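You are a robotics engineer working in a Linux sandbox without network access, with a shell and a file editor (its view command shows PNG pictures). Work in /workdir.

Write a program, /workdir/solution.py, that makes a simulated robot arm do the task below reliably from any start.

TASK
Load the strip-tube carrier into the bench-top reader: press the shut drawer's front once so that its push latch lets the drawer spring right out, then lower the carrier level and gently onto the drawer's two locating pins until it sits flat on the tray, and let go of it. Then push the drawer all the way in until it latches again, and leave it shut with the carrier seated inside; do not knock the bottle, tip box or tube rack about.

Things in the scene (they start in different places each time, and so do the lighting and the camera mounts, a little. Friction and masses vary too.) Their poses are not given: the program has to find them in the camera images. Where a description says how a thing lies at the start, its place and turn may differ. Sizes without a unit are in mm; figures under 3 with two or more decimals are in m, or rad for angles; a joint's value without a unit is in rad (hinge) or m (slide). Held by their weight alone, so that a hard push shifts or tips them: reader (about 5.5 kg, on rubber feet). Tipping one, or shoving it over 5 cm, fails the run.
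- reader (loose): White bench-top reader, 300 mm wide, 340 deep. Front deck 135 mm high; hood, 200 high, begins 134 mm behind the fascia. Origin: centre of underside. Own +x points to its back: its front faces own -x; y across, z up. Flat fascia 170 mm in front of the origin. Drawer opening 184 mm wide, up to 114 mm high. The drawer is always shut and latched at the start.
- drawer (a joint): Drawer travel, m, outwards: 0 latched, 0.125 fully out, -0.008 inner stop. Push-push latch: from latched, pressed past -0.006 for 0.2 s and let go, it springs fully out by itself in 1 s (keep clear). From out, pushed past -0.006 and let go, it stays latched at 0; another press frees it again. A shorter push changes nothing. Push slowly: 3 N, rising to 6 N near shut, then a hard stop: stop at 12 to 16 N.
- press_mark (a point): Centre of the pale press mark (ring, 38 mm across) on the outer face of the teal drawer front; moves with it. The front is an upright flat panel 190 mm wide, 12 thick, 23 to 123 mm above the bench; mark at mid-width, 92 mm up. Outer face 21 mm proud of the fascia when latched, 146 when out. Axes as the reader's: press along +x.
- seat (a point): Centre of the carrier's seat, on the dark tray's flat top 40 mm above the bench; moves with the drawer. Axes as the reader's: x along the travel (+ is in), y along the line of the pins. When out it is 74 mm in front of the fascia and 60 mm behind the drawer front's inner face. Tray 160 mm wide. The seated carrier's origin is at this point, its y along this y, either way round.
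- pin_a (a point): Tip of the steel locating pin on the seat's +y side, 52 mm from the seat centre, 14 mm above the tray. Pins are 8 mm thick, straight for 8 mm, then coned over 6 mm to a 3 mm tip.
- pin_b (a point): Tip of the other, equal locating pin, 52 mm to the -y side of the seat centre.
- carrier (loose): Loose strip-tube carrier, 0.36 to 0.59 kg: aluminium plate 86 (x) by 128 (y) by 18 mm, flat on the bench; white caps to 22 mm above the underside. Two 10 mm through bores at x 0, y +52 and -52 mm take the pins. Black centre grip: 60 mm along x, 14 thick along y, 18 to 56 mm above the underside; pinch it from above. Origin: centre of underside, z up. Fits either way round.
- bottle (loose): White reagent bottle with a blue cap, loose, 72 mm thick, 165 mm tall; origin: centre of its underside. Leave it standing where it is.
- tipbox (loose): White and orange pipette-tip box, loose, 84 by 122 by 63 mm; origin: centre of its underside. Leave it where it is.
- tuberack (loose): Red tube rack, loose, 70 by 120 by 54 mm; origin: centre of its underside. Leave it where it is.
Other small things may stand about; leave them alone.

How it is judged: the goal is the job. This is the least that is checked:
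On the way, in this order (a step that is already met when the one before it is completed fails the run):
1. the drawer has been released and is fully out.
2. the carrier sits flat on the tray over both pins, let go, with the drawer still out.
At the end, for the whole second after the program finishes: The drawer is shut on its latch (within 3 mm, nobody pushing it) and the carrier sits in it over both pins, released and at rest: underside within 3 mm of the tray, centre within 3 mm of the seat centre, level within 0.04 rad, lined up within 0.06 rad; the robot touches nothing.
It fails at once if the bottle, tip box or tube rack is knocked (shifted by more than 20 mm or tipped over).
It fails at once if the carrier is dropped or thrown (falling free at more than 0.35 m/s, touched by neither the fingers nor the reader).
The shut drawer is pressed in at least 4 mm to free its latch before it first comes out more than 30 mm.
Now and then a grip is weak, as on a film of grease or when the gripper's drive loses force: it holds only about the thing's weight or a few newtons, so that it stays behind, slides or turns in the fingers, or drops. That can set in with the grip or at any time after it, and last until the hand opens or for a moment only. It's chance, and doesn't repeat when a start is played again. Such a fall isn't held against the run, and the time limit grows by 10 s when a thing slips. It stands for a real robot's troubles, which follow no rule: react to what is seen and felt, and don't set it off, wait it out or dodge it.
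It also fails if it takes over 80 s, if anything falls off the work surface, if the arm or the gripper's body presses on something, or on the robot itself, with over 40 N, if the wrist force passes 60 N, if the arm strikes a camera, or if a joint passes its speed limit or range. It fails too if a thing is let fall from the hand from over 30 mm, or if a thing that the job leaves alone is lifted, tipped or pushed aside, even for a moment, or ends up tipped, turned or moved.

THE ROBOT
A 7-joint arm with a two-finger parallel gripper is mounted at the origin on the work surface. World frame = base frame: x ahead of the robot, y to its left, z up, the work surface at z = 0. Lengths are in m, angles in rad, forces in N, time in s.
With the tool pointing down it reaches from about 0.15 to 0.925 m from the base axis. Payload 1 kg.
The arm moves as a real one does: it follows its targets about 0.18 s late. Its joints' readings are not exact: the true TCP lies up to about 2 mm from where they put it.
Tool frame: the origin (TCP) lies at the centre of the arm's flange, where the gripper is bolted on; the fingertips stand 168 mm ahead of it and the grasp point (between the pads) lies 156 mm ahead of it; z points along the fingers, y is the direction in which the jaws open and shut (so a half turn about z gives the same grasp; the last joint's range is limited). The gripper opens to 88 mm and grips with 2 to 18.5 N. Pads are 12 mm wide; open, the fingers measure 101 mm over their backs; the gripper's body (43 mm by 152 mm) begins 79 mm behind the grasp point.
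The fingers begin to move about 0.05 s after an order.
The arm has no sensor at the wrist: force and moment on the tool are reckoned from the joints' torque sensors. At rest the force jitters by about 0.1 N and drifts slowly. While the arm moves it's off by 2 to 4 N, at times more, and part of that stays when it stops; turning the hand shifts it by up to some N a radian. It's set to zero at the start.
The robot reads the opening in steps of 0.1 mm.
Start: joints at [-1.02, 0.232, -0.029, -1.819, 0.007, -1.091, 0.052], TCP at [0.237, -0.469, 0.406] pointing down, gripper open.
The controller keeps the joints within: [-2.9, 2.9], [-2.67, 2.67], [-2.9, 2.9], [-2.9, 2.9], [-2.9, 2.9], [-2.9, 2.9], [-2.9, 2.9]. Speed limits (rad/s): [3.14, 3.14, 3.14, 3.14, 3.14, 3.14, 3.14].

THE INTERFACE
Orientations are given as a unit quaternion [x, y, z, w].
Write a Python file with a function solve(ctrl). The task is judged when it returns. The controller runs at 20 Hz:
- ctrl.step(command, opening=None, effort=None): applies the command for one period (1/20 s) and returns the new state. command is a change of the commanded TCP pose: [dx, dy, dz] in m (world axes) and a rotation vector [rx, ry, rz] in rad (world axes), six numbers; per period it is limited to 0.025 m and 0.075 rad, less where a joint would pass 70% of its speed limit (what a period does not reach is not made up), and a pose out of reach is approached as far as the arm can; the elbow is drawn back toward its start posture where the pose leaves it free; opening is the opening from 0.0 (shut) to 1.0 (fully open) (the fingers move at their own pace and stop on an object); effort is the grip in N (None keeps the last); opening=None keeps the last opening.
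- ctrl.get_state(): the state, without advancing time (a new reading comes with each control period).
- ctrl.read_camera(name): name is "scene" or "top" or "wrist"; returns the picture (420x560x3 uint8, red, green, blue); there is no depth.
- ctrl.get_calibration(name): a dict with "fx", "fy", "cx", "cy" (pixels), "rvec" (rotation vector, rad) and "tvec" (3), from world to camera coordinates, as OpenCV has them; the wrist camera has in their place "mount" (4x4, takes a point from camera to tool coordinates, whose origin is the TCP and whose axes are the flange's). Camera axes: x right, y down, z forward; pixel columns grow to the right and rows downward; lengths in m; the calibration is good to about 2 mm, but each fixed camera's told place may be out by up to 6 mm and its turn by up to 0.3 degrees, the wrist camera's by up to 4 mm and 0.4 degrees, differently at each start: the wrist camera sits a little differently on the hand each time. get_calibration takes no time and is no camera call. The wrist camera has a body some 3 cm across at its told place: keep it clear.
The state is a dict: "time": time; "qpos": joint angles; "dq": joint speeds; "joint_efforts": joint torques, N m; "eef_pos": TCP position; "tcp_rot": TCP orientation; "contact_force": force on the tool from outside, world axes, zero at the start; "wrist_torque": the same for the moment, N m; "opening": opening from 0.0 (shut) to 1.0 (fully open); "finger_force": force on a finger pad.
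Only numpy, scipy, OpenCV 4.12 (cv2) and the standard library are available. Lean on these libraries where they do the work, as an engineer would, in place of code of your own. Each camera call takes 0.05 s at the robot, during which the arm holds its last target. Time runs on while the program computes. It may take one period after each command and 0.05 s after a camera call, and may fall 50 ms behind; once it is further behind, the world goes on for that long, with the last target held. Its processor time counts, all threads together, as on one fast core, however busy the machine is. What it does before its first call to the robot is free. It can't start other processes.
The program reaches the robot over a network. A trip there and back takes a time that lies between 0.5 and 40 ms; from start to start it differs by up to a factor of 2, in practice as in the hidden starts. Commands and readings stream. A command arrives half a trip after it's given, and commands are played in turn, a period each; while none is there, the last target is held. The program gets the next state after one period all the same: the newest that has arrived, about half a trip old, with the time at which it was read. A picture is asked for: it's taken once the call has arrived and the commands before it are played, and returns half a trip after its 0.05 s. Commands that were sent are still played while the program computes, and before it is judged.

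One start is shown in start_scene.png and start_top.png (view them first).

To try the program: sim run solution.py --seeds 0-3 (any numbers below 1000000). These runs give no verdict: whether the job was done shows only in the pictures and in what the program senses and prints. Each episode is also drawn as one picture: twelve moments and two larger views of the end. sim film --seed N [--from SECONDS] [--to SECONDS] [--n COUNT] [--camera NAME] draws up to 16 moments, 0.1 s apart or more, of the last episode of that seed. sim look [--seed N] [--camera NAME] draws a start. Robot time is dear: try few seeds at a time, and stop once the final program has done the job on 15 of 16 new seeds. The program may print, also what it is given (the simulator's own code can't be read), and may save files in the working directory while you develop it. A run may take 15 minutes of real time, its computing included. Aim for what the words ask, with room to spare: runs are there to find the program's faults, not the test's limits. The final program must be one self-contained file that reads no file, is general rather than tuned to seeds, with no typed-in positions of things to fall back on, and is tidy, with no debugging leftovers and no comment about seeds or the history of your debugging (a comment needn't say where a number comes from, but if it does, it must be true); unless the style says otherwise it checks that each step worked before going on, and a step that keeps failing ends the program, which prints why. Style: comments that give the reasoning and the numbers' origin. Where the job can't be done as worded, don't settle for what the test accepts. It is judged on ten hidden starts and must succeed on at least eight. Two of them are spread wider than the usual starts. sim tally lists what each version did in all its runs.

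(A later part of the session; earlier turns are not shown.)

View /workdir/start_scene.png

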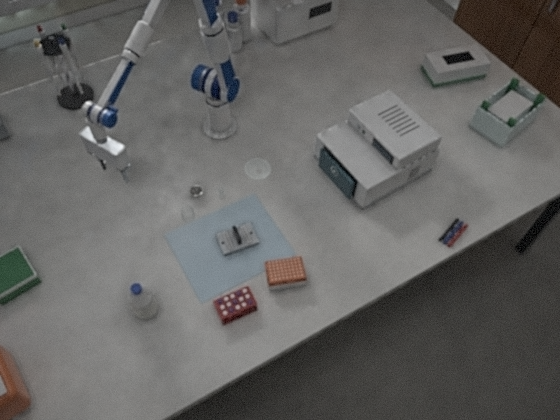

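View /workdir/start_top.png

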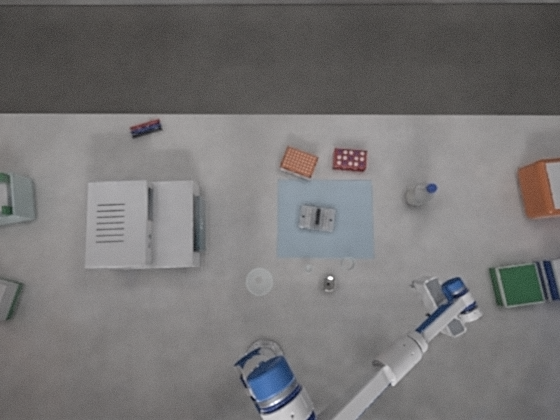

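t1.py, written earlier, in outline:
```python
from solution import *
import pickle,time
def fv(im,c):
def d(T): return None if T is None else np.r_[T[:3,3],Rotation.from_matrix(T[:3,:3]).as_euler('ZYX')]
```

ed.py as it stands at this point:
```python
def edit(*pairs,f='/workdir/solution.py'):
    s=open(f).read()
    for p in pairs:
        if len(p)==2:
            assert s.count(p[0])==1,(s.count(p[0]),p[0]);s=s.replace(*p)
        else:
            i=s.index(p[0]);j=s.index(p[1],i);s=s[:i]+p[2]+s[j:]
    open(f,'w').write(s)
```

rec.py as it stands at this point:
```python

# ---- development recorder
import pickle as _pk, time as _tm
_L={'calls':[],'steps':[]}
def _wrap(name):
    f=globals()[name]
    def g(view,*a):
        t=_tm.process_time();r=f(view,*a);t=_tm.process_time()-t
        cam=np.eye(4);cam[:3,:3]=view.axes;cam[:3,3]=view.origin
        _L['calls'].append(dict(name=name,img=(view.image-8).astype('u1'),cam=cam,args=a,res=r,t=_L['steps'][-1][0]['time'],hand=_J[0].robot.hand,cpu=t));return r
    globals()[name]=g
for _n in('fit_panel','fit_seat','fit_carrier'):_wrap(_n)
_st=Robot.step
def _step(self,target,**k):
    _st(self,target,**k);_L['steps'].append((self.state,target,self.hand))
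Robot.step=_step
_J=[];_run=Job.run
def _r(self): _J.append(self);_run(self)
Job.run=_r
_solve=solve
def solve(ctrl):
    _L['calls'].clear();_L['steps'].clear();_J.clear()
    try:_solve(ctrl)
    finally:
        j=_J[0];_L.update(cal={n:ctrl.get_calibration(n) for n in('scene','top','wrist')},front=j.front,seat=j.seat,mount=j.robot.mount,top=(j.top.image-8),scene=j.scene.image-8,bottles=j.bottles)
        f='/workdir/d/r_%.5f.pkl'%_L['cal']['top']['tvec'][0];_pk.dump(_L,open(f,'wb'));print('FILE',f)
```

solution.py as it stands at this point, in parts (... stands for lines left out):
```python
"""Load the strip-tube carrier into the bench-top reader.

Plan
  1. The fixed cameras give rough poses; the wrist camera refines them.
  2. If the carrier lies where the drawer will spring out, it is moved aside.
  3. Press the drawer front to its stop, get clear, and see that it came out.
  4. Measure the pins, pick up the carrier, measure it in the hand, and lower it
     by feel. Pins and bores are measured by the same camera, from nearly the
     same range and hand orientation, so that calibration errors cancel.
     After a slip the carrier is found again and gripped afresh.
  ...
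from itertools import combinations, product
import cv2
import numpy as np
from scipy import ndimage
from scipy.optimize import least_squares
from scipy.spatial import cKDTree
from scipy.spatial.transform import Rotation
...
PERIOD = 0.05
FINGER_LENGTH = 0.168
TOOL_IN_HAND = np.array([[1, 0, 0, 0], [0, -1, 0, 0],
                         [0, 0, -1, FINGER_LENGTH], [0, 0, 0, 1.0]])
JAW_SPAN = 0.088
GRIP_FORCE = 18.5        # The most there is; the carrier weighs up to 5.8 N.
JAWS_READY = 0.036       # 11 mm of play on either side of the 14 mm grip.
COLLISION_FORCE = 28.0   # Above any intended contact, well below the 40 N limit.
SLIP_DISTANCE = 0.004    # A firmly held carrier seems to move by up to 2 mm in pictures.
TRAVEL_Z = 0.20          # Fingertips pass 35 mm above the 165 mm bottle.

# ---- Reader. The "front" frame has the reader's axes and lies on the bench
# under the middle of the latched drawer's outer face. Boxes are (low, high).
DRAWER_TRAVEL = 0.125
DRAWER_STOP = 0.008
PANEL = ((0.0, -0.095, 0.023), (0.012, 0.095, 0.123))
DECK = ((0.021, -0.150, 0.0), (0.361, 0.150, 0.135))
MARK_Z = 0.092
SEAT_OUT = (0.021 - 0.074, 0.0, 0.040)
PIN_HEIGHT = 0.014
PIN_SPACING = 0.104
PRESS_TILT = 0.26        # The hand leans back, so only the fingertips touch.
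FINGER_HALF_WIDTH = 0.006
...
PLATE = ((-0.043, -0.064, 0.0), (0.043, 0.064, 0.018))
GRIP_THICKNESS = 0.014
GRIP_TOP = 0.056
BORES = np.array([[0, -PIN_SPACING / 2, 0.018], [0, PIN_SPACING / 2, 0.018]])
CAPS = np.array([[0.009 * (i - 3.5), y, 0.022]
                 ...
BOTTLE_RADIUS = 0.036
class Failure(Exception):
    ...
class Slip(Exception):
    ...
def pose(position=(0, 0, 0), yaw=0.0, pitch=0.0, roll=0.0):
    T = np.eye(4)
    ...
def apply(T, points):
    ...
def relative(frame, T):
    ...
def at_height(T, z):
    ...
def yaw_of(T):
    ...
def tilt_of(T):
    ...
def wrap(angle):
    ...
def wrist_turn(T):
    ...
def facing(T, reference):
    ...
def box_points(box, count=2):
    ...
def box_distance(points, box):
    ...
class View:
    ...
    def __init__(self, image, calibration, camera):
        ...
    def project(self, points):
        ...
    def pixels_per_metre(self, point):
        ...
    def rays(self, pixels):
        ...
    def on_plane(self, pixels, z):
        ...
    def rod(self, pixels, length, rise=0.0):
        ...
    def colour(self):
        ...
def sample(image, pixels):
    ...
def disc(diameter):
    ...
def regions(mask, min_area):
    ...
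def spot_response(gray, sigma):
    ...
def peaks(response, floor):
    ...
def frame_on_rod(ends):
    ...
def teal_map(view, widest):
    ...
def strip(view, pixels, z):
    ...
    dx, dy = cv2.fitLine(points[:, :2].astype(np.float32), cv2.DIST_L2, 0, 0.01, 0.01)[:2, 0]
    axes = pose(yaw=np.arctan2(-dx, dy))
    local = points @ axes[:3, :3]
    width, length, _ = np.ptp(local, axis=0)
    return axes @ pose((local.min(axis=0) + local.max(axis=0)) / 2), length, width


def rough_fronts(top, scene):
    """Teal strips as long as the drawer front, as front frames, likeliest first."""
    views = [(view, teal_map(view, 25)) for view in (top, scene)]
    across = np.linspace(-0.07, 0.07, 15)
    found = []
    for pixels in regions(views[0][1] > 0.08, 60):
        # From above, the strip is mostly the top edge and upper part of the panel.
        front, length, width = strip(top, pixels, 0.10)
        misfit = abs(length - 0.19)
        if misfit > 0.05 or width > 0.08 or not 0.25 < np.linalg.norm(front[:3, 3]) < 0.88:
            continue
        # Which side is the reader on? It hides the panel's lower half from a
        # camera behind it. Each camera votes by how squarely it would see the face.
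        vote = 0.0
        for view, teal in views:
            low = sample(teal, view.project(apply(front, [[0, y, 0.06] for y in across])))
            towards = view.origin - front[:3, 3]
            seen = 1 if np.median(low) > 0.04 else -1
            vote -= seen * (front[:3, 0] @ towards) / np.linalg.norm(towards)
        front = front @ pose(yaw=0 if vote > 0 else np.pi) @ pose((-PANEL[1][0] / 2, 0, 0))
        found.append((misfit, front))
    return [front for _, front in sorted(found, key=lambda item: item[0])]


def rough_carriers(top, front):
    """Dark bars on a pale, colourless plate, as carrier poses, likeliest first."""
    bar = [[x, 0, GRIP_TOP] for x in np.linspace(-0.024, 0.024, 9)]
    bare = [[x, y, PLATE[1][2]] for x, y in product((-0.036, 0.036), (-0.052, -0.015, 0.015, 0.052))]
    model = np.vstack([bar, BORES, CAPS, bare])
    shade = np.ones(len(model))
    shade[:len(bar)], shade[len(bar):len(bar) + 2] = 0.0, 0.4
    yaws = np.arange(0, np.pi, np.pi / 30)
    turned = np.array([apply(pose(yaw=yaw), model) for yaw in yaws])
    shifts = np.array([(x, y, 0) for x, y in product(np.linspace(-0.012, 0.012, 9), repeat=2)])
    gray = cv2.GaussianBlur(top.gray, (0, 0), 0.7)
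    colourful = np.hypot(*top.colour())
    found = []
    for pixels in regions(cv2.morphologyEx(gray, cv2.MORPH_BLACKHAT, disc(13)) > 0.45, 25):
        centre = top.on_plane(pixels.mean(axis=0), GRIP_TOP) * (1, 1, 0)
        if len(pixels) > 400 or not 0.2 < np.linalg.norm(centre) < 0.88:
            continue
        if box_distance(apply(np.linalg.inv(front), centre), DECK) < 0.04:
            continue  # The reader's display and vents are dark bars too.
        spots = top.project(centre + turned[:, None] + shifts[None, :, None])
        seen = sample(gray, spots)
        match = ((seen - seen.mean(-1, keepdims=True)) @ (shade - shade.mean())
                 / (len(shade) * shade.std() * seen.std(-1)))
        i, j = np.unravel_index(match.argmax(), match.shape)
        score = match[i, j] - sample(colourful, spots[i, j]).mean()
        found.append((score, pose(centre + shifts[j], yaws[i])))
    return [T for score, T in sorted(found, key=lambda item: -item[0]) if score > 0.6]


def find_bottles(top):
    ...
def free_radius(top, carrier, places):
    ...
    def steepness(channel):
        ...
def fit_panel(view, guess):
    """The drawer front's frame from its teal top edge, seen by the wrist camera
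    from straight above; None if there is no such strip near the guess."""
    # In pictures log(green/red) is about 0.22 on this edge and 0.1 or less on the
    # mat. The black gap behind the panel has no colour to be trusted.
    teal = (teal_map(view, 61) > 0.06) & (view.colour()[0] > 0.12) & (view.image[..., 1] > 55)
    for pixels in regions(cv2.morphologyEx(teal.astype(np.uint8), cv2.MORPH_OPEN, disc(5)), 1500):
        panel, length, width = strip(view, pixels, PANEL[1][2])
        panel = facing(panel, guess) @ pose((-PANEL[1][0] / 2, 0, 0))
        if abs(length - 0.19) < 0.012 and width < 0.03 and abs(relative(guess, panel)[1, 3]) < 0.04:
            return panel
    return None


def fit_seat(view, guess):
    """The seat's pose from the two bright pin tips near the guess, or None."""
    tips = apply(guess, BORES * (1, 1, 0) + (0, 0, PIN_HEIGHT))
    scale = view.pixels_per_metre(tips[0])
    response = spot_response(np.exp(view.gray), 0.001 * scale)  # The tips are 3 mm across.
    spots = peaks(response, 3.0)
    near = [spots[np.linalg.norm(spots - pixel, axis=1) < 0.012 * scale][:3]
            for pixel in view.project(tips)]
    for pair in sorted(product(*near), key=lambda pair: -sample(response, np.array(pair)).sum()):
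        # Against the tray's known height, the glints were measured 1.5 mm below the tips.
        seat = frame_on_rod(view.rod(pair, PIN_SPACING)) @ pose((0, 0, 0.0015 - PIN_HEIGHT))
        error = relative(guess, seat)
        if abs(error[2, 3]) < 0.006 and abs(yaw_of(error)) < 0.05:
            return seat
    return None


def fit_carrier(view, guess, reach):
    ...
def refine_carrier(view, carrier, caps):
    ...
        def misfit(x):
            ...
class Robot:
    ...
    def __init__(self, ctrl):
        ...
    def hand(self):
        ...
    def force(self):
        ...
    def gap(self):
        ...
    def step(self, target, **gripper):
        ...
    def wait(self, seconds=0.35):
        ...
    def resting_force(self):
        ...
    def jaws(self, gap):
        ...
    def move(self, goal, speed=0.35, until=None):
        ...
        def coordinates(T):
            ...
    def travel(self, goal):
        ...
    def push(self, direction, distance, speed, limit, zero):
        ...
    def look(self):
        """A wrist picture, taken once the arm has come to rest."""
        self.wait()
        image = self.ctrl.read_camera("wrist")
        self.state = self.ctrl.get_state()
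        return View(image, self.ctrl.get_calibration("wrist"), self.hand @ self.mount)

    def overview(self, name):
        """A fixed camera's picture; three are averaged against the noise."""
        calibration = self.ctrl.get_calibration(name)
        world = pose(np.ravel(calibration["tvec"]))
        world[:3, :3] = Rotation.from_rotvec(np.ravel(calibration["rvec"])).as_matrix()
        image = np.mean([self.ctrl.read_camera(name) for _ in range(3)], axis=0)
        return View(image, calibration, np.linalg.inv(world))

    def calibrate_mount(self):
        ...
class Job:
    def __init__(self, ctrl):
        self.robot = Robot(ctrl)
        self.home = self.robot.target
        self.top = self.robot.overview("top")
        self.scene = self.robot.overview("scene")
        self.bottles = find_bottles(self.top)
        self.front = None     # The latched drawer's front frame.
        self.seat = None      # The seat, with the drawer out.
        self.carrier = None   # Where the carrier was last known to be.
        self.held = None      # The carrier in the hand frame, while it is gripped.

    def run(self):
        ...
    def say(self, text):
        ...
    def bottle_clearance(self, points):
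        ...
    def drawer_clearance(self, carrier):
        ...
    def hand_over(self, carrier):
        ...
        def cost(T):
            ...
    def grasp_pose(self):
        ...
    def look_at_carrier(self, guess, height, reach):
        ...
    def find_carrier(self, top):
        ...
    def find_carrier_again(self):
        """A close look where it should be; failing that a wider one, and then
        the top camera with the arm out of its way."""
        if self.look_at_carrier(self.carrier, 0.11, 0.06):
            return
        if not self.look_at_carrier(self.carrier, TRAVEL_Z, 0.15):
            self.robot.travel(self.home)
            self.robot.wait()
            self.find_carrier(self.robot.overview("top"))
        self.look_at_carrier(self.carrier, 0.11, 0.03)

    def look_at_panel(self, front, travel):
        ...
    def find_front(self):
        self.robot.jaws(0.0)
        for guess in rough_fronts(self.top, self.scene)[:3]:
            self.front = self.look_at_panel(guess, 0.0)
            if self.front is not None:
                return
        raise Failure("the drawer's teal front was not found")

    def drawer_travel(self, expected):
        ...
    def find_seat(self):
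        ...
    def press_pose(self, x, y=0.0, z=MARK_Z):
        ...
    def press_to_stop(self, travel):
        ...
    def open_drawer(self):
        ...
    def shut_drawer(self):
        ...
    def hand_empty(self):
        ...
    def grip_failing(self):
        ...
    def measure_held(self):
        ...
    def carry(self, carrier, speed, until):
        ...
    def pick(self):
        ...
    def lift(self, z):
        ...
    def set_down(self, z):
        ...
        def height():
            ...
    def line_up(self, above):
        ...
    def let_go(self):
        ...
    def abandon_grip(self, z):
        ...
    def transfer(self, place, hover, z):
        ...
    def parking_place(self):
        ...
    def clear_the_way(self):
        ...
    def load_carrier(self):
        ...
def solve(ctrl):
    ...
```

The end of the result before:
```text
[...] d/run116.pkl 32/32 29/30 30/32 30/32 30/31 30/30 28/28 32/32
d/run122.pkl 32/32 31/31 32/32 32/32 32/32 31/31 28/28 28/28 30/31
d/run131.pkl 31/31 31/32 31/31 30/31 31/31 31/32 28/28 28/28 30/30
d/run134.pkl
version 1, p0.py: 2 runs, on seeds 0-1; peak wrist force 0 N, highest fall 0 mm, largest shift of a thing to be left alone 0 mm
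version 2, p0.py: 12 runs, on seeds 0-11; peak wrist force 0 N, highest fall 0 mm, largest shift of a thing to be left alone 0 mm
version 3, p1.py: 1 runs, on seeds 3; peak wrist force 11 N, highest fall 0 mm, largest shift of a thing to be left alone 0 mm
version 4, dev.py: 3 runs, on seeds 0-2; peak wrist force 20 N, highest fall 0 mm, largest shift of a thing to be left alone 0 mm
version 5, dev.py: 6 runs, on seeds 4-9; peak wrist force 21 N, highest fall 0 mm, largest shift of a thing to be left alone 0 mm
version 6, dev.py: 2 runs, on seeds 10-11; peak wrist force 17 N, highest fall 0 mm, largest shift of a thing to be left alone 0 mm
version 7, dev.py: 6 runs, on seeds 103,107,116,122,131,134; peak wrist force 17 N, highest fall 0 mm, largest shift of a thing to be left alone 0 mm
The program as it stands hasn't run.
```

```bash
cd /workdir; cat > t5.py <<'E'
from t1 import *
import glob
J=lambda g:cv2.applyColorMap(np.clip(g*640,0,255).astype('u1'),cv2.COLORMAP_JET)
L=pickle.load(open('d/run134.pkl','rb'));c=L['calls'][0];v=View(c['img'],L['cal']['wrist'],c['cam']);print(d(c['args'][0]))
g,b=v.colour();top=fv(L['top'],L['cal']['top']);sc=fv(L['scene'],L['cal']['scene'])
cv2.imwrite('m.png',np.vstack([np.hstack([c['img'][...,::-1],J(g),J(b+.1)]),np.hstack([L['top'].astype('u1')[...,::-1],J(teal_map(top,25)),J(teal_map(sc,25))])]))
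for f in sorted(glob.glob('d/run*.pkl')):
  L=pickle.load(open(f,'rb'));o=[]
  for c in L['calls']:
    v=View(c['img'],L['cal']['wrist'],c['cam'])
    if c['name']=='fit_panel':
        T=c['res'] if c['res'] is not None else c['args'][0];p=v.project(apply(T,[[.006,y,.123] for y in np.linspace(-.085,.085,20)]));g,b=v.colour()
        o.append('g%.2f b%.2f G%d'%(sample(g,p).min(),np.median(sample(b,p)),sample(v.image[...,1],p).min()))
    if c['name']=='fit_seat':
        tips=apply(c['res'],BORES*(1,1,0)+(0,0,.0125));o.append(str(sample(spot_response(np.exp(v.gray),.001*v.pixels_per_metre(tips[0])),v.project(tips)).round()))
  if L['front'] is not None:
    for n,z in(('top',.11),('scene',.06)):
      v=fv(L[n],L['cal'][n]);p=v.project(apply(L['front'],[[0,y,z] for y in np.linspace(-.07,.07,20)]));o.append('%s %.2f b%.2f'%(n,np.median(sample(teal_map(v,25),p)),np.median(sample(v.colour()[1],p))))
  print(f[5:-4],' | '.join(o))
E
python3 t5.py
```

View /workdir/m.png

```text
[0.5328 0.0895 0.     1.7012 0.     0.    ]
0 g0.19 b0.07 G92 | g0.18 b0.07 G89 | g0.17 b0.06 G125 | [23. 24.] | g0.19 b0.07 G94 | top 0.08 b0.02 | scene 0.04 b-0.01
1 g0.15 b0.07 G114 | g0.14 b0.07 G116 | g0.15 b0.07 G117 | [16. 20.] | g0.15 b0.07 G114 | top 0.02 b0.01 | scene 0.19 b0.06
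10 g0.17 b0.05 G85 | g0.17 b0.05 G125 | [29. 29.] | g0.18 b0.05 G85 | top 0.10 b0.04 | scene 0.06 b-0.00
103 g0.15 b0.05 G105 | g0.15 b0.05 G101 | g0.15 b0.05 G121 | [27. 28.] | g0.14 b0.05 G102 | top 0.06 b-0.00 | scene 0.14 b0.00
107 g0.20 b0.07 G96 | g0.20 b0.07 G127 | [32. 33.] | g0.21 b0.07 G94 | top 0.15 b0.05 | scene 0.16 b0.04
11 g0.22 b0.08 G88 | g0.21 b0.08 G111 | [28. 16.] | g0.22 b0.08 G83 | top 0.13 b0.03 | scene 0.07 b-0.00
116 g0.17 b0.08 G68 | g0.17 b0.07 G75 | g0.19 b0.07 G92 | [34. 32.] | g0.17 b0.08 G72 | top 0.06 b0.04 | scene 0.17 b0.03
122 g0.21 b0.08 G82 | g0.19 b0.07 G114 | [23. 31.] | g0.20 b0.07 G85 | top 0.10 b0.04 | scene 0.08 b0.02
131 g0.19 b0.05 G94 | g0.18 b0.05 G112 | [27. 20.] | g0.18 b0.05 G92 | top 0.15 b0.04 | scene 0.07 b-0.02
134 g0.11 b0.05 G106
2 g0.17 b0.08 G90 | g0.19 b0.08 G87 | g0.18 b0.07 G110 | [21. 17.] | g0.20 b0.08 G85 | top 0.08 b0.05 | scene 0.04 b0.00
4 g0.14 b0.07 G88 | g0.13 b0.07 G119 | [29. 23.] | g0.13 b0.07 G85 | top 0.14 b0.06 | scene 0.06 b0.02
5 g0.17 b0.07 G91 | g0.18 b0.07 G103 | [30. 26.] | g0.17 b0.07 G91 | top 0.19 b0.07 | scene 0.10 b0.02
6 g0.21 b0.07 G90 | g0.20 b0.07 G124 | [31. 29.] | g0.19 b0.07 G92 | top 0.10 b0.05 | scene 0.10 b0.03
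7 g0.21 b0.07 G78 | g0.20 b0.07 G117 | [21. 21.] | g0.19 b0.07 G80 | top 0.15 b0.07 | scene 0.08 b0.00
8 g0.19 b0.07 G81 | g0.19 b0.07 G107 | [33. 36.] | g0.19 b0.07 G79 | top 0.14 b0.03 | scene 0.12 b0.01
9 g0.16 b0.06 G100 | g0.15 b0.06 G99 | g0.15 b0.06 G132 | [29. 29.] | g0.16 b0.06 G99 | top 0.11 b0.02 | scene 0.14 b0.01
```

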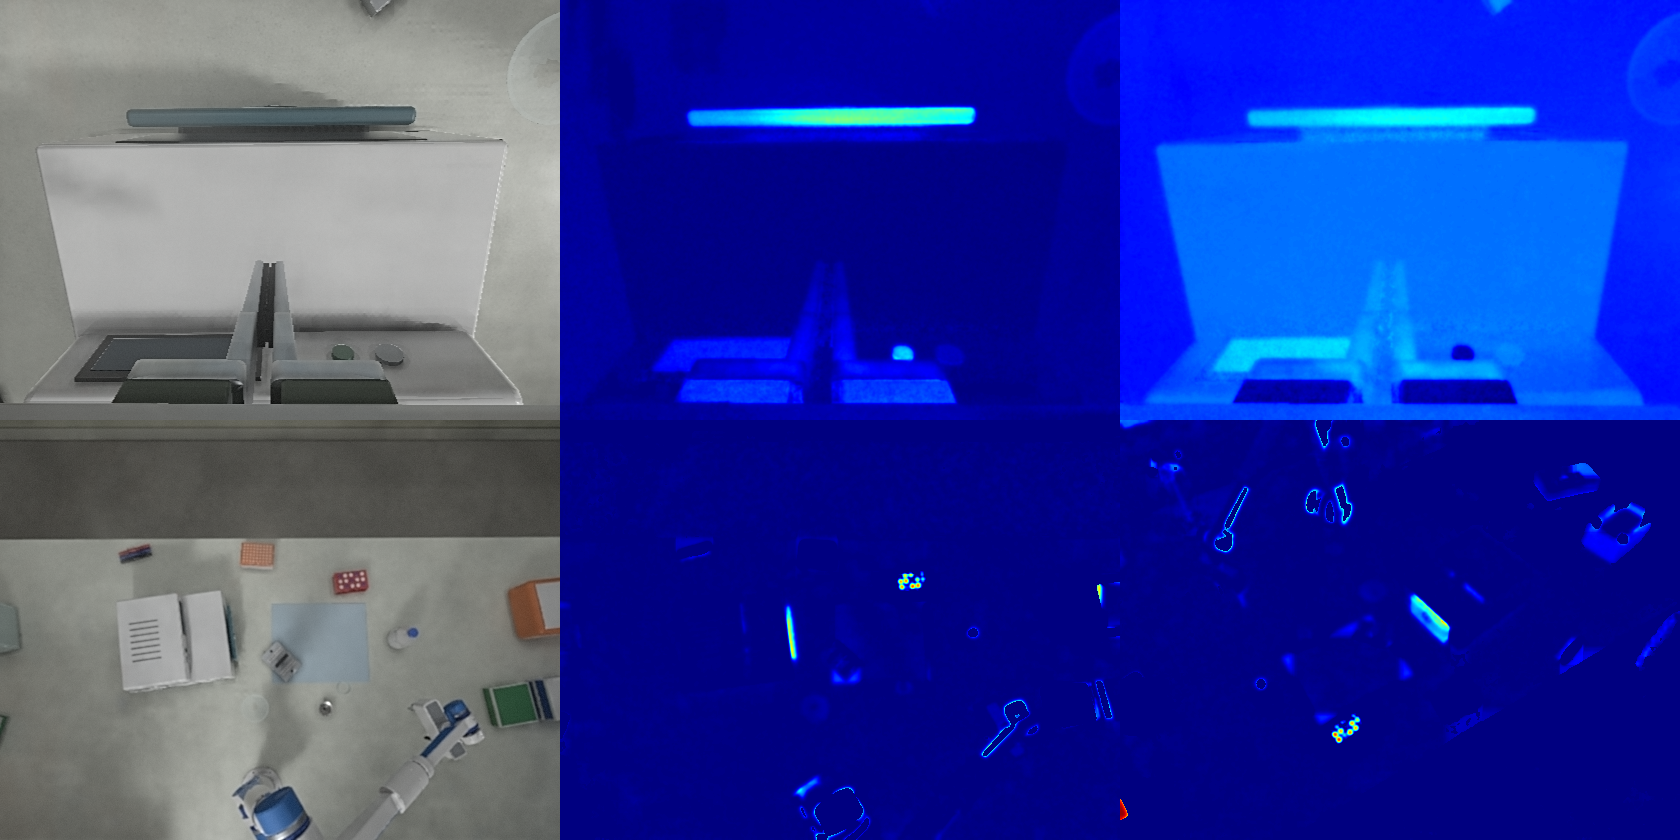

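```bash
cd /workdir; python3 - <<'E'
from ed import edit
edit(('def rough_fronts','def rough_carriers','''def panel_strips(view, teal, z, min_area):
    """Strips of a teal map that are about as long as the drawer front. Sheen can
    halve the panel's colour, so no one threshold will do: several are tried."""
    found = [strip(view, pixels, z) for level in (0.11, 0.085, 0.065, 0.05, 0.035, 0.025)
             for pixels in regions(teal > level, min_area)]
    return [item for item in found if abs(item[1] - PANEL_WIDTH) < 0.04 and item[2] < 0.08]


def rough_fronts(top):
    """Likely front frames, best first: teal strips, ranked by how much of the
    reader's outline shows behind them, which also tells the way it faces."""
    outline = np.vstack([np.linspace(a, b, 12) for (x0, y0, _), (x1, y1, z) in (DECK, HOOD)
                         for a, b in (((x0, y0, z), (x0 + 0.13, y0, z)),
                                      ((x0, y1, z), (x0 + 0.13, y1, z)),
                                      ((x0, y0, z), (x0, y1, z)))]
                        + [np.linspace(HOOD[1], np.multiply(HOOD[1], (1, -1, 1)), 12)])
    # Any edge within 3 pixels (1 cm) counts, and a faint one as much as a strong one.
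    edges = np.minimum(cv2.dilate(ndimage.gaussian_gradient_magnitude(top.gray, 1.0), disc(7)), 0.04)
    found = []
    # From above, the strip is mostly the top edge and upper part of the panel.
    for middle, _, _ in panel_strips(top, teal_map(top, 25), 0.11, 60):
        if 0.25 < np.linalg.norm(middle[:3, 3]) < 0.88:
            for yaw in (0, np.pi):
                front = middle @ pose(yaw=yaw) @ pose((-PANEL_THICKNESS / 2, 0, 0))
                found.append((sample(edges, top.project(apply(front, outline))).mean(), front))
    fronts = []
    for _, front in sorted(found, key=lambda item: -item[0]):
        if all(np.linalg.norm(front[:3, 3] - other[:3, 3]) > 0.1 for other in fronts):
            fronts.append(front)
    return fronts


'''),
('    # In pictures log(green/red) is about 0.22','def fit_seat','''    # The black gap behind the panel has no colour to be trusted.
    teal = cv2.morphologyEx(teal_map(view, 61) * (view.image[..., 1] > 45), cv2.MORPH_OPEN, disc(5))
    found = [(abs(length - PANEL_WIDTH) + abs(width - PANEL_THICKNESS), middle)
             for middle, length, width in panel_strips(view, teal, PANEL[1][2], 1500)
             if abs(length - PANEL_WIDTH) < 0.015 and width < 0.03
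             and abs(relative(guess, middle)[1, 3]) < 0.04]
    if not found:
        return None
    middle = min(found, key=lambda item: item[0])[1]
    return facing(middle, guess) @ pose((-PANEL_THICKNESS / 2, 0, 0))


'''),
('PANEL = ((0.0, -0.095, 0.023), (0.012, 0.095, 0.123))','''PANEL_WIDTH = 0.190
PANEL_THICKNESS = 0.012
PANEL = ((0.0, -PANEL_WIDTH / 2, 0.023), (PANEL_THICKNESS, PANEL_WIDTH / 2, 0.123))'''),
('MARK_Z = ','HOOD = ((0.155, -0.150, 0.135), (0.361, 0.150, 0.200))\nMARK_Z = '),
('        self.scene = self.robot.overview("scene")\n',''),
('rough_fronts(self.top, self.scene)','rough_fronts(self.top)'),
('''    def overview(self, name):
        """A fixed camera's picture; three are averaged against the noise."""
        calibration = self.ctrl.get_calibration(name)''','''    def overview(self):
        """The top camera's picture; three are averaged against the noise."""
        calibration = self.ctrl.get_calibration("top")'''),
('read_camera(name) for','read_camera("top") for'),
('self.top = self.robot.overview("top")','self.top = self.robot.overview()'),
('self.robot.overview("top"))','self.robot.overview())'),
('The fixed cameras give rough','The top camera gives rough'),
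)
edit((",scene=j.scene.image-8",""),f='rec.py')
E
cat > t6.py <<'E'
from t1 import *
import glob,solution
src=open('solution.py').read().replace('    fronts = []\n','    global FOUND;FOUND=found;fronts = []\n');G={};exec(src,G)
cal0=pickle.load(open('d/s3.pkl','rb'))['cal']['top']
def chk(top):
    t=time.time();F=G['rough_fronts'](top);t=time.time()-t;fo=G['FOUND'];best=max(s for s,_ in fo)
    oth=max(s for s,T in fo if np.linalg.norm(T[:3,3]-F[0][:3,3])>.05 or T[:3,0]@F[0][:3,0]<0)
    return F,'%.3f vs %.3f (%.2fs)'%(best,oth,t)
for f in sorted(glob.glob('d/run*.pkl')):
    L=pickle.load(open(f,'rb'));top=fv(L['top'],L['cal']['top']);F,s=chk(top);o=[]
    for c in L['calls']:
        if c['name']=='fit_panel':
            r=fit_panel(View(c['img'],L['cal']['wrist'],c['cam']),c['args'][0]);o.append(r)
    print(f[5:-4],s,(d(relative(o[0],F[0]))[[0,1,3]]*1e3).round(),[None if r is None else (d(relative(o[0],r))[[0,1,3]]*1e3).round(1).tolist() for r in o[1:]],((L['mount']-TOOL_IN_HAND@L['cal']['wrist']['mount'])[:3,3]*1e3).round(1))
ims=[]
for i,l in enumerate(open('lk.txt')):
    top=fv(cv2.imread(l.split()[1])[...,::-1],cal0);F,s=chk(top);C=rough_carriers(top,F[0]);print(100+i,s,len(C),end='; ')
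    im=np.ascontiguousarray((top.image-8).astype('u1'))
    for T,b,c in((F[0],DECK,(255,0,0)),(C[0],PLATE,(0,255,0))):
        cv2.polylines(im,[cv2.convexHull(top.project(apply(T,box_points(b))).round().astype('i4'))],True,c)
    for b in find_bottles(top):cv2.circle(im,tuple(top.project(np.r_[b,.16]).astype(int).tolist()),9,(255,255,0))
    ims.append(im[100:330,70:450])
ims+=[ims[0]*0]*4;cv2.imwrite('m.png',np.vstack([np.hstack(ims[r*5:r*5+5]) for r in range(8)])[...,::-1])
E
python3 t6.py
```

View /workdir/m.png

```text
0 0.039 vs 0.024 (0.02s) [ 4.  0. -6.] [[-0.0, 0.4, 1.3], [-124.6, 1.4, -4.6], [0.9, 0.0, 1.1]] [ 0.9  2.  -1.9]
1 0.036 vs 0.027 (0.02s) [11.  7. -5.] [[-0.4, 0.2, 2.6], [-125.9, 1.4, -2.6], [0.2, -0.0, 1.4]] [-0.  -1.8 -1.6]
10 0.040 vs 0.022 (0.02s) [-2.  2.  0.] [[-124.4, 1.2, -5.6], [0.7, -0.4, 1.5]] [ 0.7 -1.6  0.9]
103 0.038 vs 0.018 (0.02s) [ 7.  1. -1.] [[-0.5, 0.6, 0.1], [-125.7, 1.2, -1.6], [0.1, 0.1, -1.9]] [ 0.2  2.7 -0.7]
107 0.038 vs 0.023 (0.02s) [-5.  5. -3.] [[-124.6, 1.5, -3.7], [0.9, -0.1, 0.6]] [-1.1  1.8  1.5]
11 0.039 vs 0.022 (0.02s) [-2.  6. -3.] [[-124.3, 0.6, -0.1], [0.2, -0.6, -0.9]] [2.3 2.  1.4]
116 0.039 vs 0.019 (0.02s) [6. 4. 5.] [[0.1, 0.2, 3.5], [-125.7, 0.2, 1.6], [0.4, 0.1, 2.4]] [-4.6 -1.   0.7]
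122 0.039 vs 0.020 (0.02s) [-3.  5.  1.] [[-124.2, -0.0, 0.7], [-0.0, -0.2, 1.6]] [ 0.  0. -0.]
131 0.038 vs 0.022 (0.02s) [-6.  6.  1.] [[-125.3, 0.7, 1.6], [-0.0, -0.6, -0.2]] [-2.9 -0.9  1.1]
134 0.039 vs 0.023 (0.02s) [-5.  3.  2.] [] [-3. -2.  2.]
2 0.039 vs 0.023 (0.02s) [ 2. -5.  4.] [[-0.7, 0.5, -2.1], [-125.4, 0.6, -3.9], [-0.7, -0.1, -1.4]] [2.1 1.3 0.5]
4 0.038 vs 0.021 (0.02s) [-4.  7. -5.] [[-125.4, 0.3, 4.5], [-0.1, -0.3, 1.2]] [-1.9  1.   2.6]
5 0.036 vs 0.021 (0.02s) [ -3.   1. -11.] [[-125.1, 0.3, -1.2], [0.8, -0.3, -1.6]] [-4.   2.   1.4]
6 0.039 vs 0.016 (0.02s) [-3.  4. -1.] [[-124.2, 1.1, -2.1], [-0.1, -0.2, -1.0]] [-1.   2.1 -3.1]
7 0.040 vs 0.018 (0.02s) [-5.  6.  6.] [[-125.0, 1.3, -4.9], [0.2, -0.2, -1.0]] [-0.9  0.1 -1.3]
8 0.038 vs 0.015 (0.02s) [-3.  3. 16.] [[-124.3, 0.7, -5.1], [0.4, -0.0, -0.5]] [-0.2 -0.3 -1.5]
9 0.039 vs 0.020 (0.02s) [ 1. -4. -0.] [[-0.3, 0.5, -1.7], [-125.8, 1.3, -2.3], [-0.0, 0.0, -0.7]] [-1.5  2.3 -2. ]
100 0.039 vs 0.022 (0.02s) 4; 101 0.040 vs 0.022 (0.02s) 4; 102 0.039 vs 0.020 (0.02s) 9; 103 0.039 vs 0.018 (0.02s) 4; 104 0.039 vs 0.020 (0.02s) 5; 105 0.040 vs 0.022 (0.02s) 4; 106 0.039 vs 0.023 (0.02s) 3; 107 0.038 vs 0.023 (0.02s) 6; 108 0.039 vs 0.023 (0.02s) 5; 109 0.040 vs 0.021 (0.02s) 5; 110 0.040 vs 0.026 (0.02s) 6; 111 0.039 vs 0.024 (0.02s) 4; 112 0.040 vs 0.023 (0.02s) 5; 113 0.038 vs 0.026 (0.02s) 5; 114 0.040 vs 0.022 (0.02s) 5; 115 0.039 vs 0.018 (0.02s) 3; 116 0.040 vs 0.021 (0.02s) 3; 117 0.037 vs 0.023 (0.02s) 4; 118 0.040 vs 0.021 (0.02s) 3; 119 0.039 vs 0.022 (0.02s) 5; 120 0.039 vs 0.022 (0.02s) 4; 121 0.038 vs 0.025 (0.02s) 4; 122 0.039 vs 0.023 (0.02s) 4; 123 0.039 vs 0.021 (0.02s) 4; 124 0.038 vs 0.020 (0.02s) 5; 125 0.040 vs 0.023 (0.02s) 3; 126 0.039 vs 0.021 (0.02s) 7; 127 0.038 vs 0.028 (0.02s) 5; 128 0.040 vs 0.024 (0.02s) 4; 129 0.037 vs 0.021 (0.02s) 5; 130 0.039 vs 0.023 (0.02s) 4; 131 0.038 vs 0.024 (0.02s) 6; 132 0.040 vs 0.022 (0.02s) 5; 133 0.036 vs 0.018 (0.02s) 5; 134 0.040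 vs 0.025 (0.02s) 5; 135 0.040 vs 0.027 (0.02s) 3;
```

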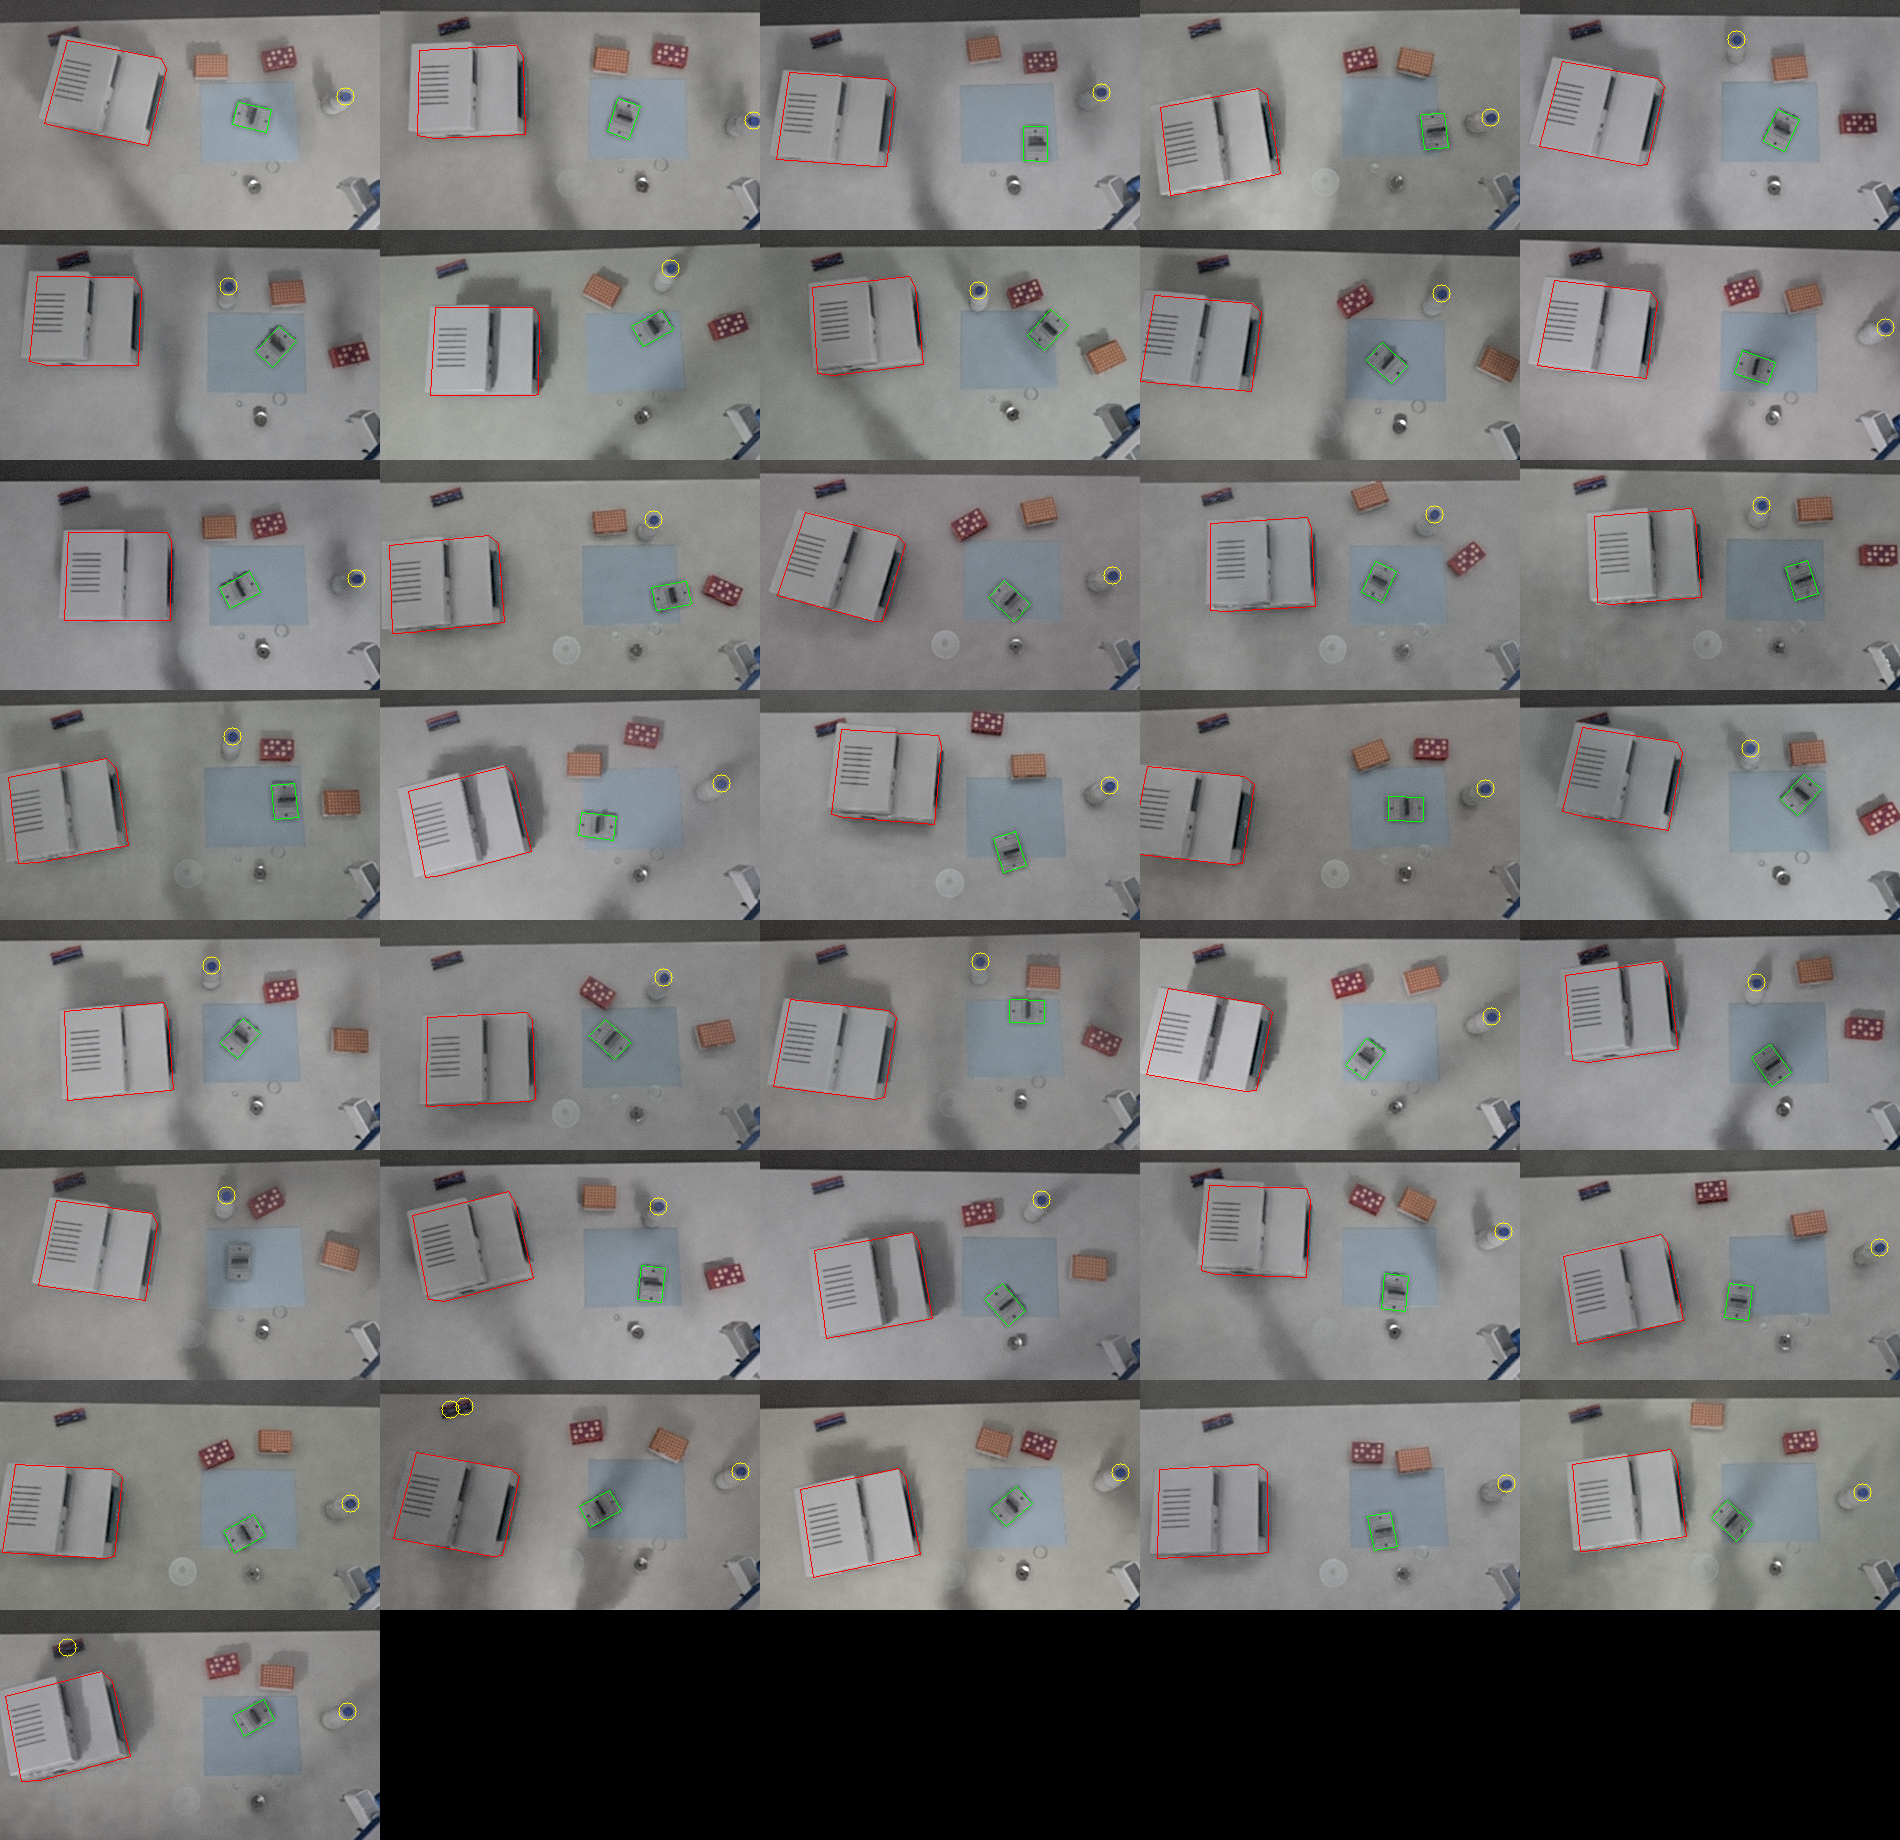

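```bash
cd /workdir; cat > t7.py <<'E'
from t1 import *
src=open('solution.py').read().replace('    return [T for score, T in sorted(found','    global FOUND;FOUND=found\n    return [T for score, T in sorted(found');G={};exec(src,G)
cal0=pickle.load(open('d/s3.pkl','rb'))['cal']['top']
fs=[l.split()[1] for l in open('lk.txt')]+[f'pics/look_{i}.png' for i in range(1,13)]
for i,f in enumerate(fs):
    top=fv(cv2.imread(f)[...,::-1],cal0);F=rough_fronts(top);t=time.time();C=G['rough_carriers'](top,F[0]);t=time.time()-t
    j=Job.__new__(Job);j.top=top;j.front=F[0];j.carrier=C[0];j.bottles=find_bottles(top);j.hand_over=lambda T:T
    try:P=j.parking_place();P=(P[:2,3].round(2),free_radius(top,C[0],P[None,:3,3]).round(3))
    except Failure:P='NOPARK'
    print(100+i,'%.2f'%t,[('%.2f'%s,T[:2,3].round(2).tolist()) for s,T in sorted(G['FOUND'],key=lambda x:-x[0])[:3]],P)
E
python3 t7.py
```

```text
100 0.09 [('0.93', [0.52, -0.2]), ('0.74', [0.17, -0.59]), ('0.72', [0.2, -0.71])] (array([ 0.52, -0.2 ]), array([0.132]))
101 0.11 [('0.93', [0.51, -0.17]), ('0.82', [0.27, -0.23]), ('0.71', [0.51, -0.64])] (array([ 0.51, -0.17]), array([0.128]))
102 0.14 [('0.92', [0.42, -0.29]), ('0.81', [-0.0, -0.38]), ('0.79', [0.16, -0.55])] (array([ 0.48, -0.25]), array([0.114]))
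103 0.09 [('0.95', [0.47, -0.36]), ('0.78', [0.21, -0.72]), ('0.76', [0.52, -0.55])] (array([ 0.47, -0.34]), array([0.12]))
104 0.08 [('0.88', [0.47, -0.24]), ('0.80', [-0.04, -0.4]), ('0.72', [0.25, -0.2])] (array([ 0.47, -0.24]), array([0.114]))
105 0.08 [('0.91', [0.52, -0.29]), ('0.76', [-0.02, -0.44]), ('0.72', [0.19, -0.76])] (array([ 0.52, -0.27]), array([0.127]))
106 0.05 [('0.86', [0.59, -0.28]), ('0.75', [-0.0, -0.41]), ('0.70', [0.22, -0.73])] (array([ 0.53, -0.26]), array([0.123]))
107 0.10 [('0.95', [0.59, -0.34]), ('0.75', [0.27, -0.19]), ('0.67', [0.72, -0.07])] (array([ 0.55, -0.32]), array([0.114]))
108 0.09 [('0.94', [0.46, -0.18]), ('0.73', [0.22, -0.22]), ('0.71', [-0.07, -0.42])] (array([ 0.46, -0.18]), array([0.132]))
109 0.07 [('0.93', [0.44, -0.14]), ('0.80', [-0.02, -0.4]), ('0.66', [0.28, -0.2])] (array([ 0.48, -0.14]), array([0.122]))
110 0.10 [('0.94', [0.47, -0.16]), ('0.80', [0.25, -0.23]), ('0.79', [-0.07, -0.42])] (array([ 0.47, -0.18]), array([0.126]))
111 0.08 [('0.96', [0.45, -0.35]), ('0.73', [0.73, -0.27]), ('0.70', [0.18, -0.71])] (array([ 0.45, -0.33]), array([0.124]))
112 0.09 [('0.94', [0.43, -0.19]), ('0.76', [0.2, -0.71]), ('0.73', [0.53, -0.56])] (array([ 0.49, -0.19]), array([0.13]))
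113 0.10 [('0.94', [0.5, -0.15]), ('0.79', [0.75, -0.35]), ('0.74', [0.19, -0.74])] (array([ 0.5 , -0.17]), array([0.126]))
114 0.11 [('0.95', [0.51, -0.31]), ('0.82', [0.26, -0.22]), ('0.79', [-0.05, -0.43])] (array([ 0.51, -0.27]), array([0.12]))
115 0.09 [('0.93', [0.54, -0.32]), ('0.72', [0.78, -0.12]), ('0.71', [0.22, -0.75])] (array([ 0.54, -0.3 ]), array([0.124]))
116 0.09 [('0.93', [0.44, -0.07]), ('0.71', [0.2, -0.76]), ('0.63', [0.34, -0.81])] (array([ 0.48, -0.13]), array([0.119]))
117 0.09 [('0.94', [0.35, -0.19]), ('0.78', [0.59, -0.55]), ('0.77', [0.17, -0.75])] (array([ 0.43, -0.19]), array([0.121]))
118 0.09 [('0.95', [0.51, -0.25]), ('0.78', [0.22, -0.76]), ('0.65', [0.22, -0.67])] (array([ 0.51, -0.25]), array([0.135]))
119 0.11 [('0.93', [0.57, -0.31]), ('0.81', [-0.09, -0.39]), ('0.73', [0.17, -0.76])] (array([ 0.53, -0.29]), array([0.117]))
120 0.08 [('0.91', [0.51, -0.16]), ('0.83', [-0.02, -0.42]), ('0.73', [0.78, -0.04])] (array([ 0.51, -0.18]), array([0.133]))
121 0.09 [('0.95', [0.51, -0.12]), ('0.77', [0.73, -0.32]), ('0.76', [0.18, -0.72])] (array([ 0.49, -0.14]), array([0.119]))
122 0.10 [('0.96', [0.62, -0.26]), ('0.80', [0.02, -0.42]), ('0.73', [0.21, -0.62])] (array([ 0.58, -0.26]), array([0.117]))
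123 0.07 [('0.84', [0.44, -0.1]), ('0.78', [-0.01, -0.39]), ('0.71', [0.6, -0.56])] (array([ 0.48, -0.14]), array([0.122]))
124 0.08 [('0.94', [0.41, -0.2]), ('0.84', [-0.06, -0.41]), ('0.77', [0.26, -0.24])] (array([ 0.45, -0.22]), array([0.114]))
125 0.07 [('0.72', [0.01, -0.45]), ('0.70', [0.23, -0.75]), ('0.63', [0.33, -0.82])] (array([ 0.07, -0.37]), array([0.119]))
126 0.13 [('0.94', [0.46, -0.27]), ('0.83', [-0.03, -0.37]), ('0.76', [0.28, -0.21])] (array([ 0.48, -0.25]), array([0.115]))
127 0.10 [('0.96', [0.38, -0.18]), ('0.73', [0.24, -0.2]), ('0.73', [0.17, -0.71])] (array([ 0.44, -0.18]), array([0.118]))
128 0.08 [('0.93', [0.42, -0.21]), ('0.74', [0.28, -0.21]), ('0.69', [0.21, -0.71])] (array([ 0.44, -0.23]), array([0.115]))
129 0.09 [('0.95', [0.39, -0.08]), ('0.74', [0.59, -0.58]), ('0.72', [0.18, -0.76])] (array([ 0.47, -0.18]), array([0.123]))
130 0.08 [('0.96', [0.38, -0.17]), ('0.76', [0.5, -0.55]), ('0.76', [0.17, -0.69])] (array([ 0.4 , -0.17]), array([0.13]))
131 0.10 [('0.94', [0.47, -0.08]), ('0.78', [0.27, -0.22]), ('0.76', [-0.17, -0.18])] (array([ 0.49, -0.16]), array([0.124]))
132 0.08 [('0.94', [0.48, -0.2]), ('0.74', [0.25, -0.23]), ('0.67', [-0.03, -0.46])] (array([ 0.48, -0.2 ]), array([0.143]))
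133 0.10 [('0.93', [0.39, -0.17]), ('0.75', [0.56, -0.61]), ('0.74', [0.18, -0.74])] (array([ 0.41, -0.19]), array([0.114]))
134 0.09 [('0.94', [0.43, -0.05]), ('0.77', [0.26, -0.21]), ('0.72', [0.54, -0.52])] (array([ 0.49, -0.13]), array([0.17]))
135 0.08 [('0.89', [0.56, -0.21]), ('0.71', [0.58, -0.54]), ('0.68', [0.2, -0.73])] (array([ 0.52, -0.21]), array([0.123]))
136 0.09 [('0.96', [0.48, -0.02]), ('0.78', [0.6, -0.52]), ('0.77', [0.19, -0.73])] (array([ 0.48, -0.14]), array([0.135]))
137 0.09 [('0.92', [0.47, -0.27]), ('0.78', [0.21, -0.72]), ('0.74', [0.26, -0.21])] (array([ 0.47, -0.21]), array([0.118]))
138 0.07 [('0.93', [0.48, -0.11]), ('0.75', [0.76, -0.3]), ('0.73', [0.18, -0.7])] (array([ 0.48, -0.13]), array([0.117]))
139 0.08 [('0.95', [0.43, -0.17]), ('0.75', [0.18, -0.73]), ('0.75', [0.79, -0.12])] (array([ 0.47, -0.17]), array([0.12]))
140 0.08 [('0.94', [0.48, -0.12]), ('0.77', [0.76, -0.3]), ('0.75', [0.18, -0.71])] (array([ 0.48, -0.16]), array([0.129]))
141 0.09 [('0.95', [0.43, -0.23]), ('0.78', [-0.01, -0.42]), ('0.75', [0.26, -0.21])] (array([ 0.47, -0.15]), array([0.114]))
142 0.13 [('0.94', [0.54, -0.27]), ('0.75', [0.11, -0.57]), ('0.74', [0.24, -0.2])] (array([ 0.52, -0.25]), array([0.119]))
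143 0.10 [('0.94', [0.44, -0.07]), ('0.77', [0.17, -0.74]), ('0.74', [0.67, 0.03])] (array([ 0.46, -0.15]), array([0.117]))
144 0.07 [('0.95', [0.49, -0.23]), ('0.72', [0.16, -0.7]), ('0.72', [0.76, -0.12])] (array([ 0.49, -0.23]), array([0.133]))
145 0.10 [('0.91', [0.55, -0.12]), ('0.74', [-0.0, -0.41]), ('0.71', [0.21, -0.72])] (array([ 0.53, -0.14]), array([0.117]))
146 0.10 [('0.96', [0.45, -0.29]), ('0.72', [0.75, -0.08]), ('0.71', [0.18, -0.69])] (array([ 0.49, -0.23]), array([0.123]))
147 0.09 [('0.93', [0.53, -0.22]), ('0.78', [0.25, -0.23]), ('0.77', [0.2, -0.73])] (array([ 0.51, -0.22]), array([0.13]))
```

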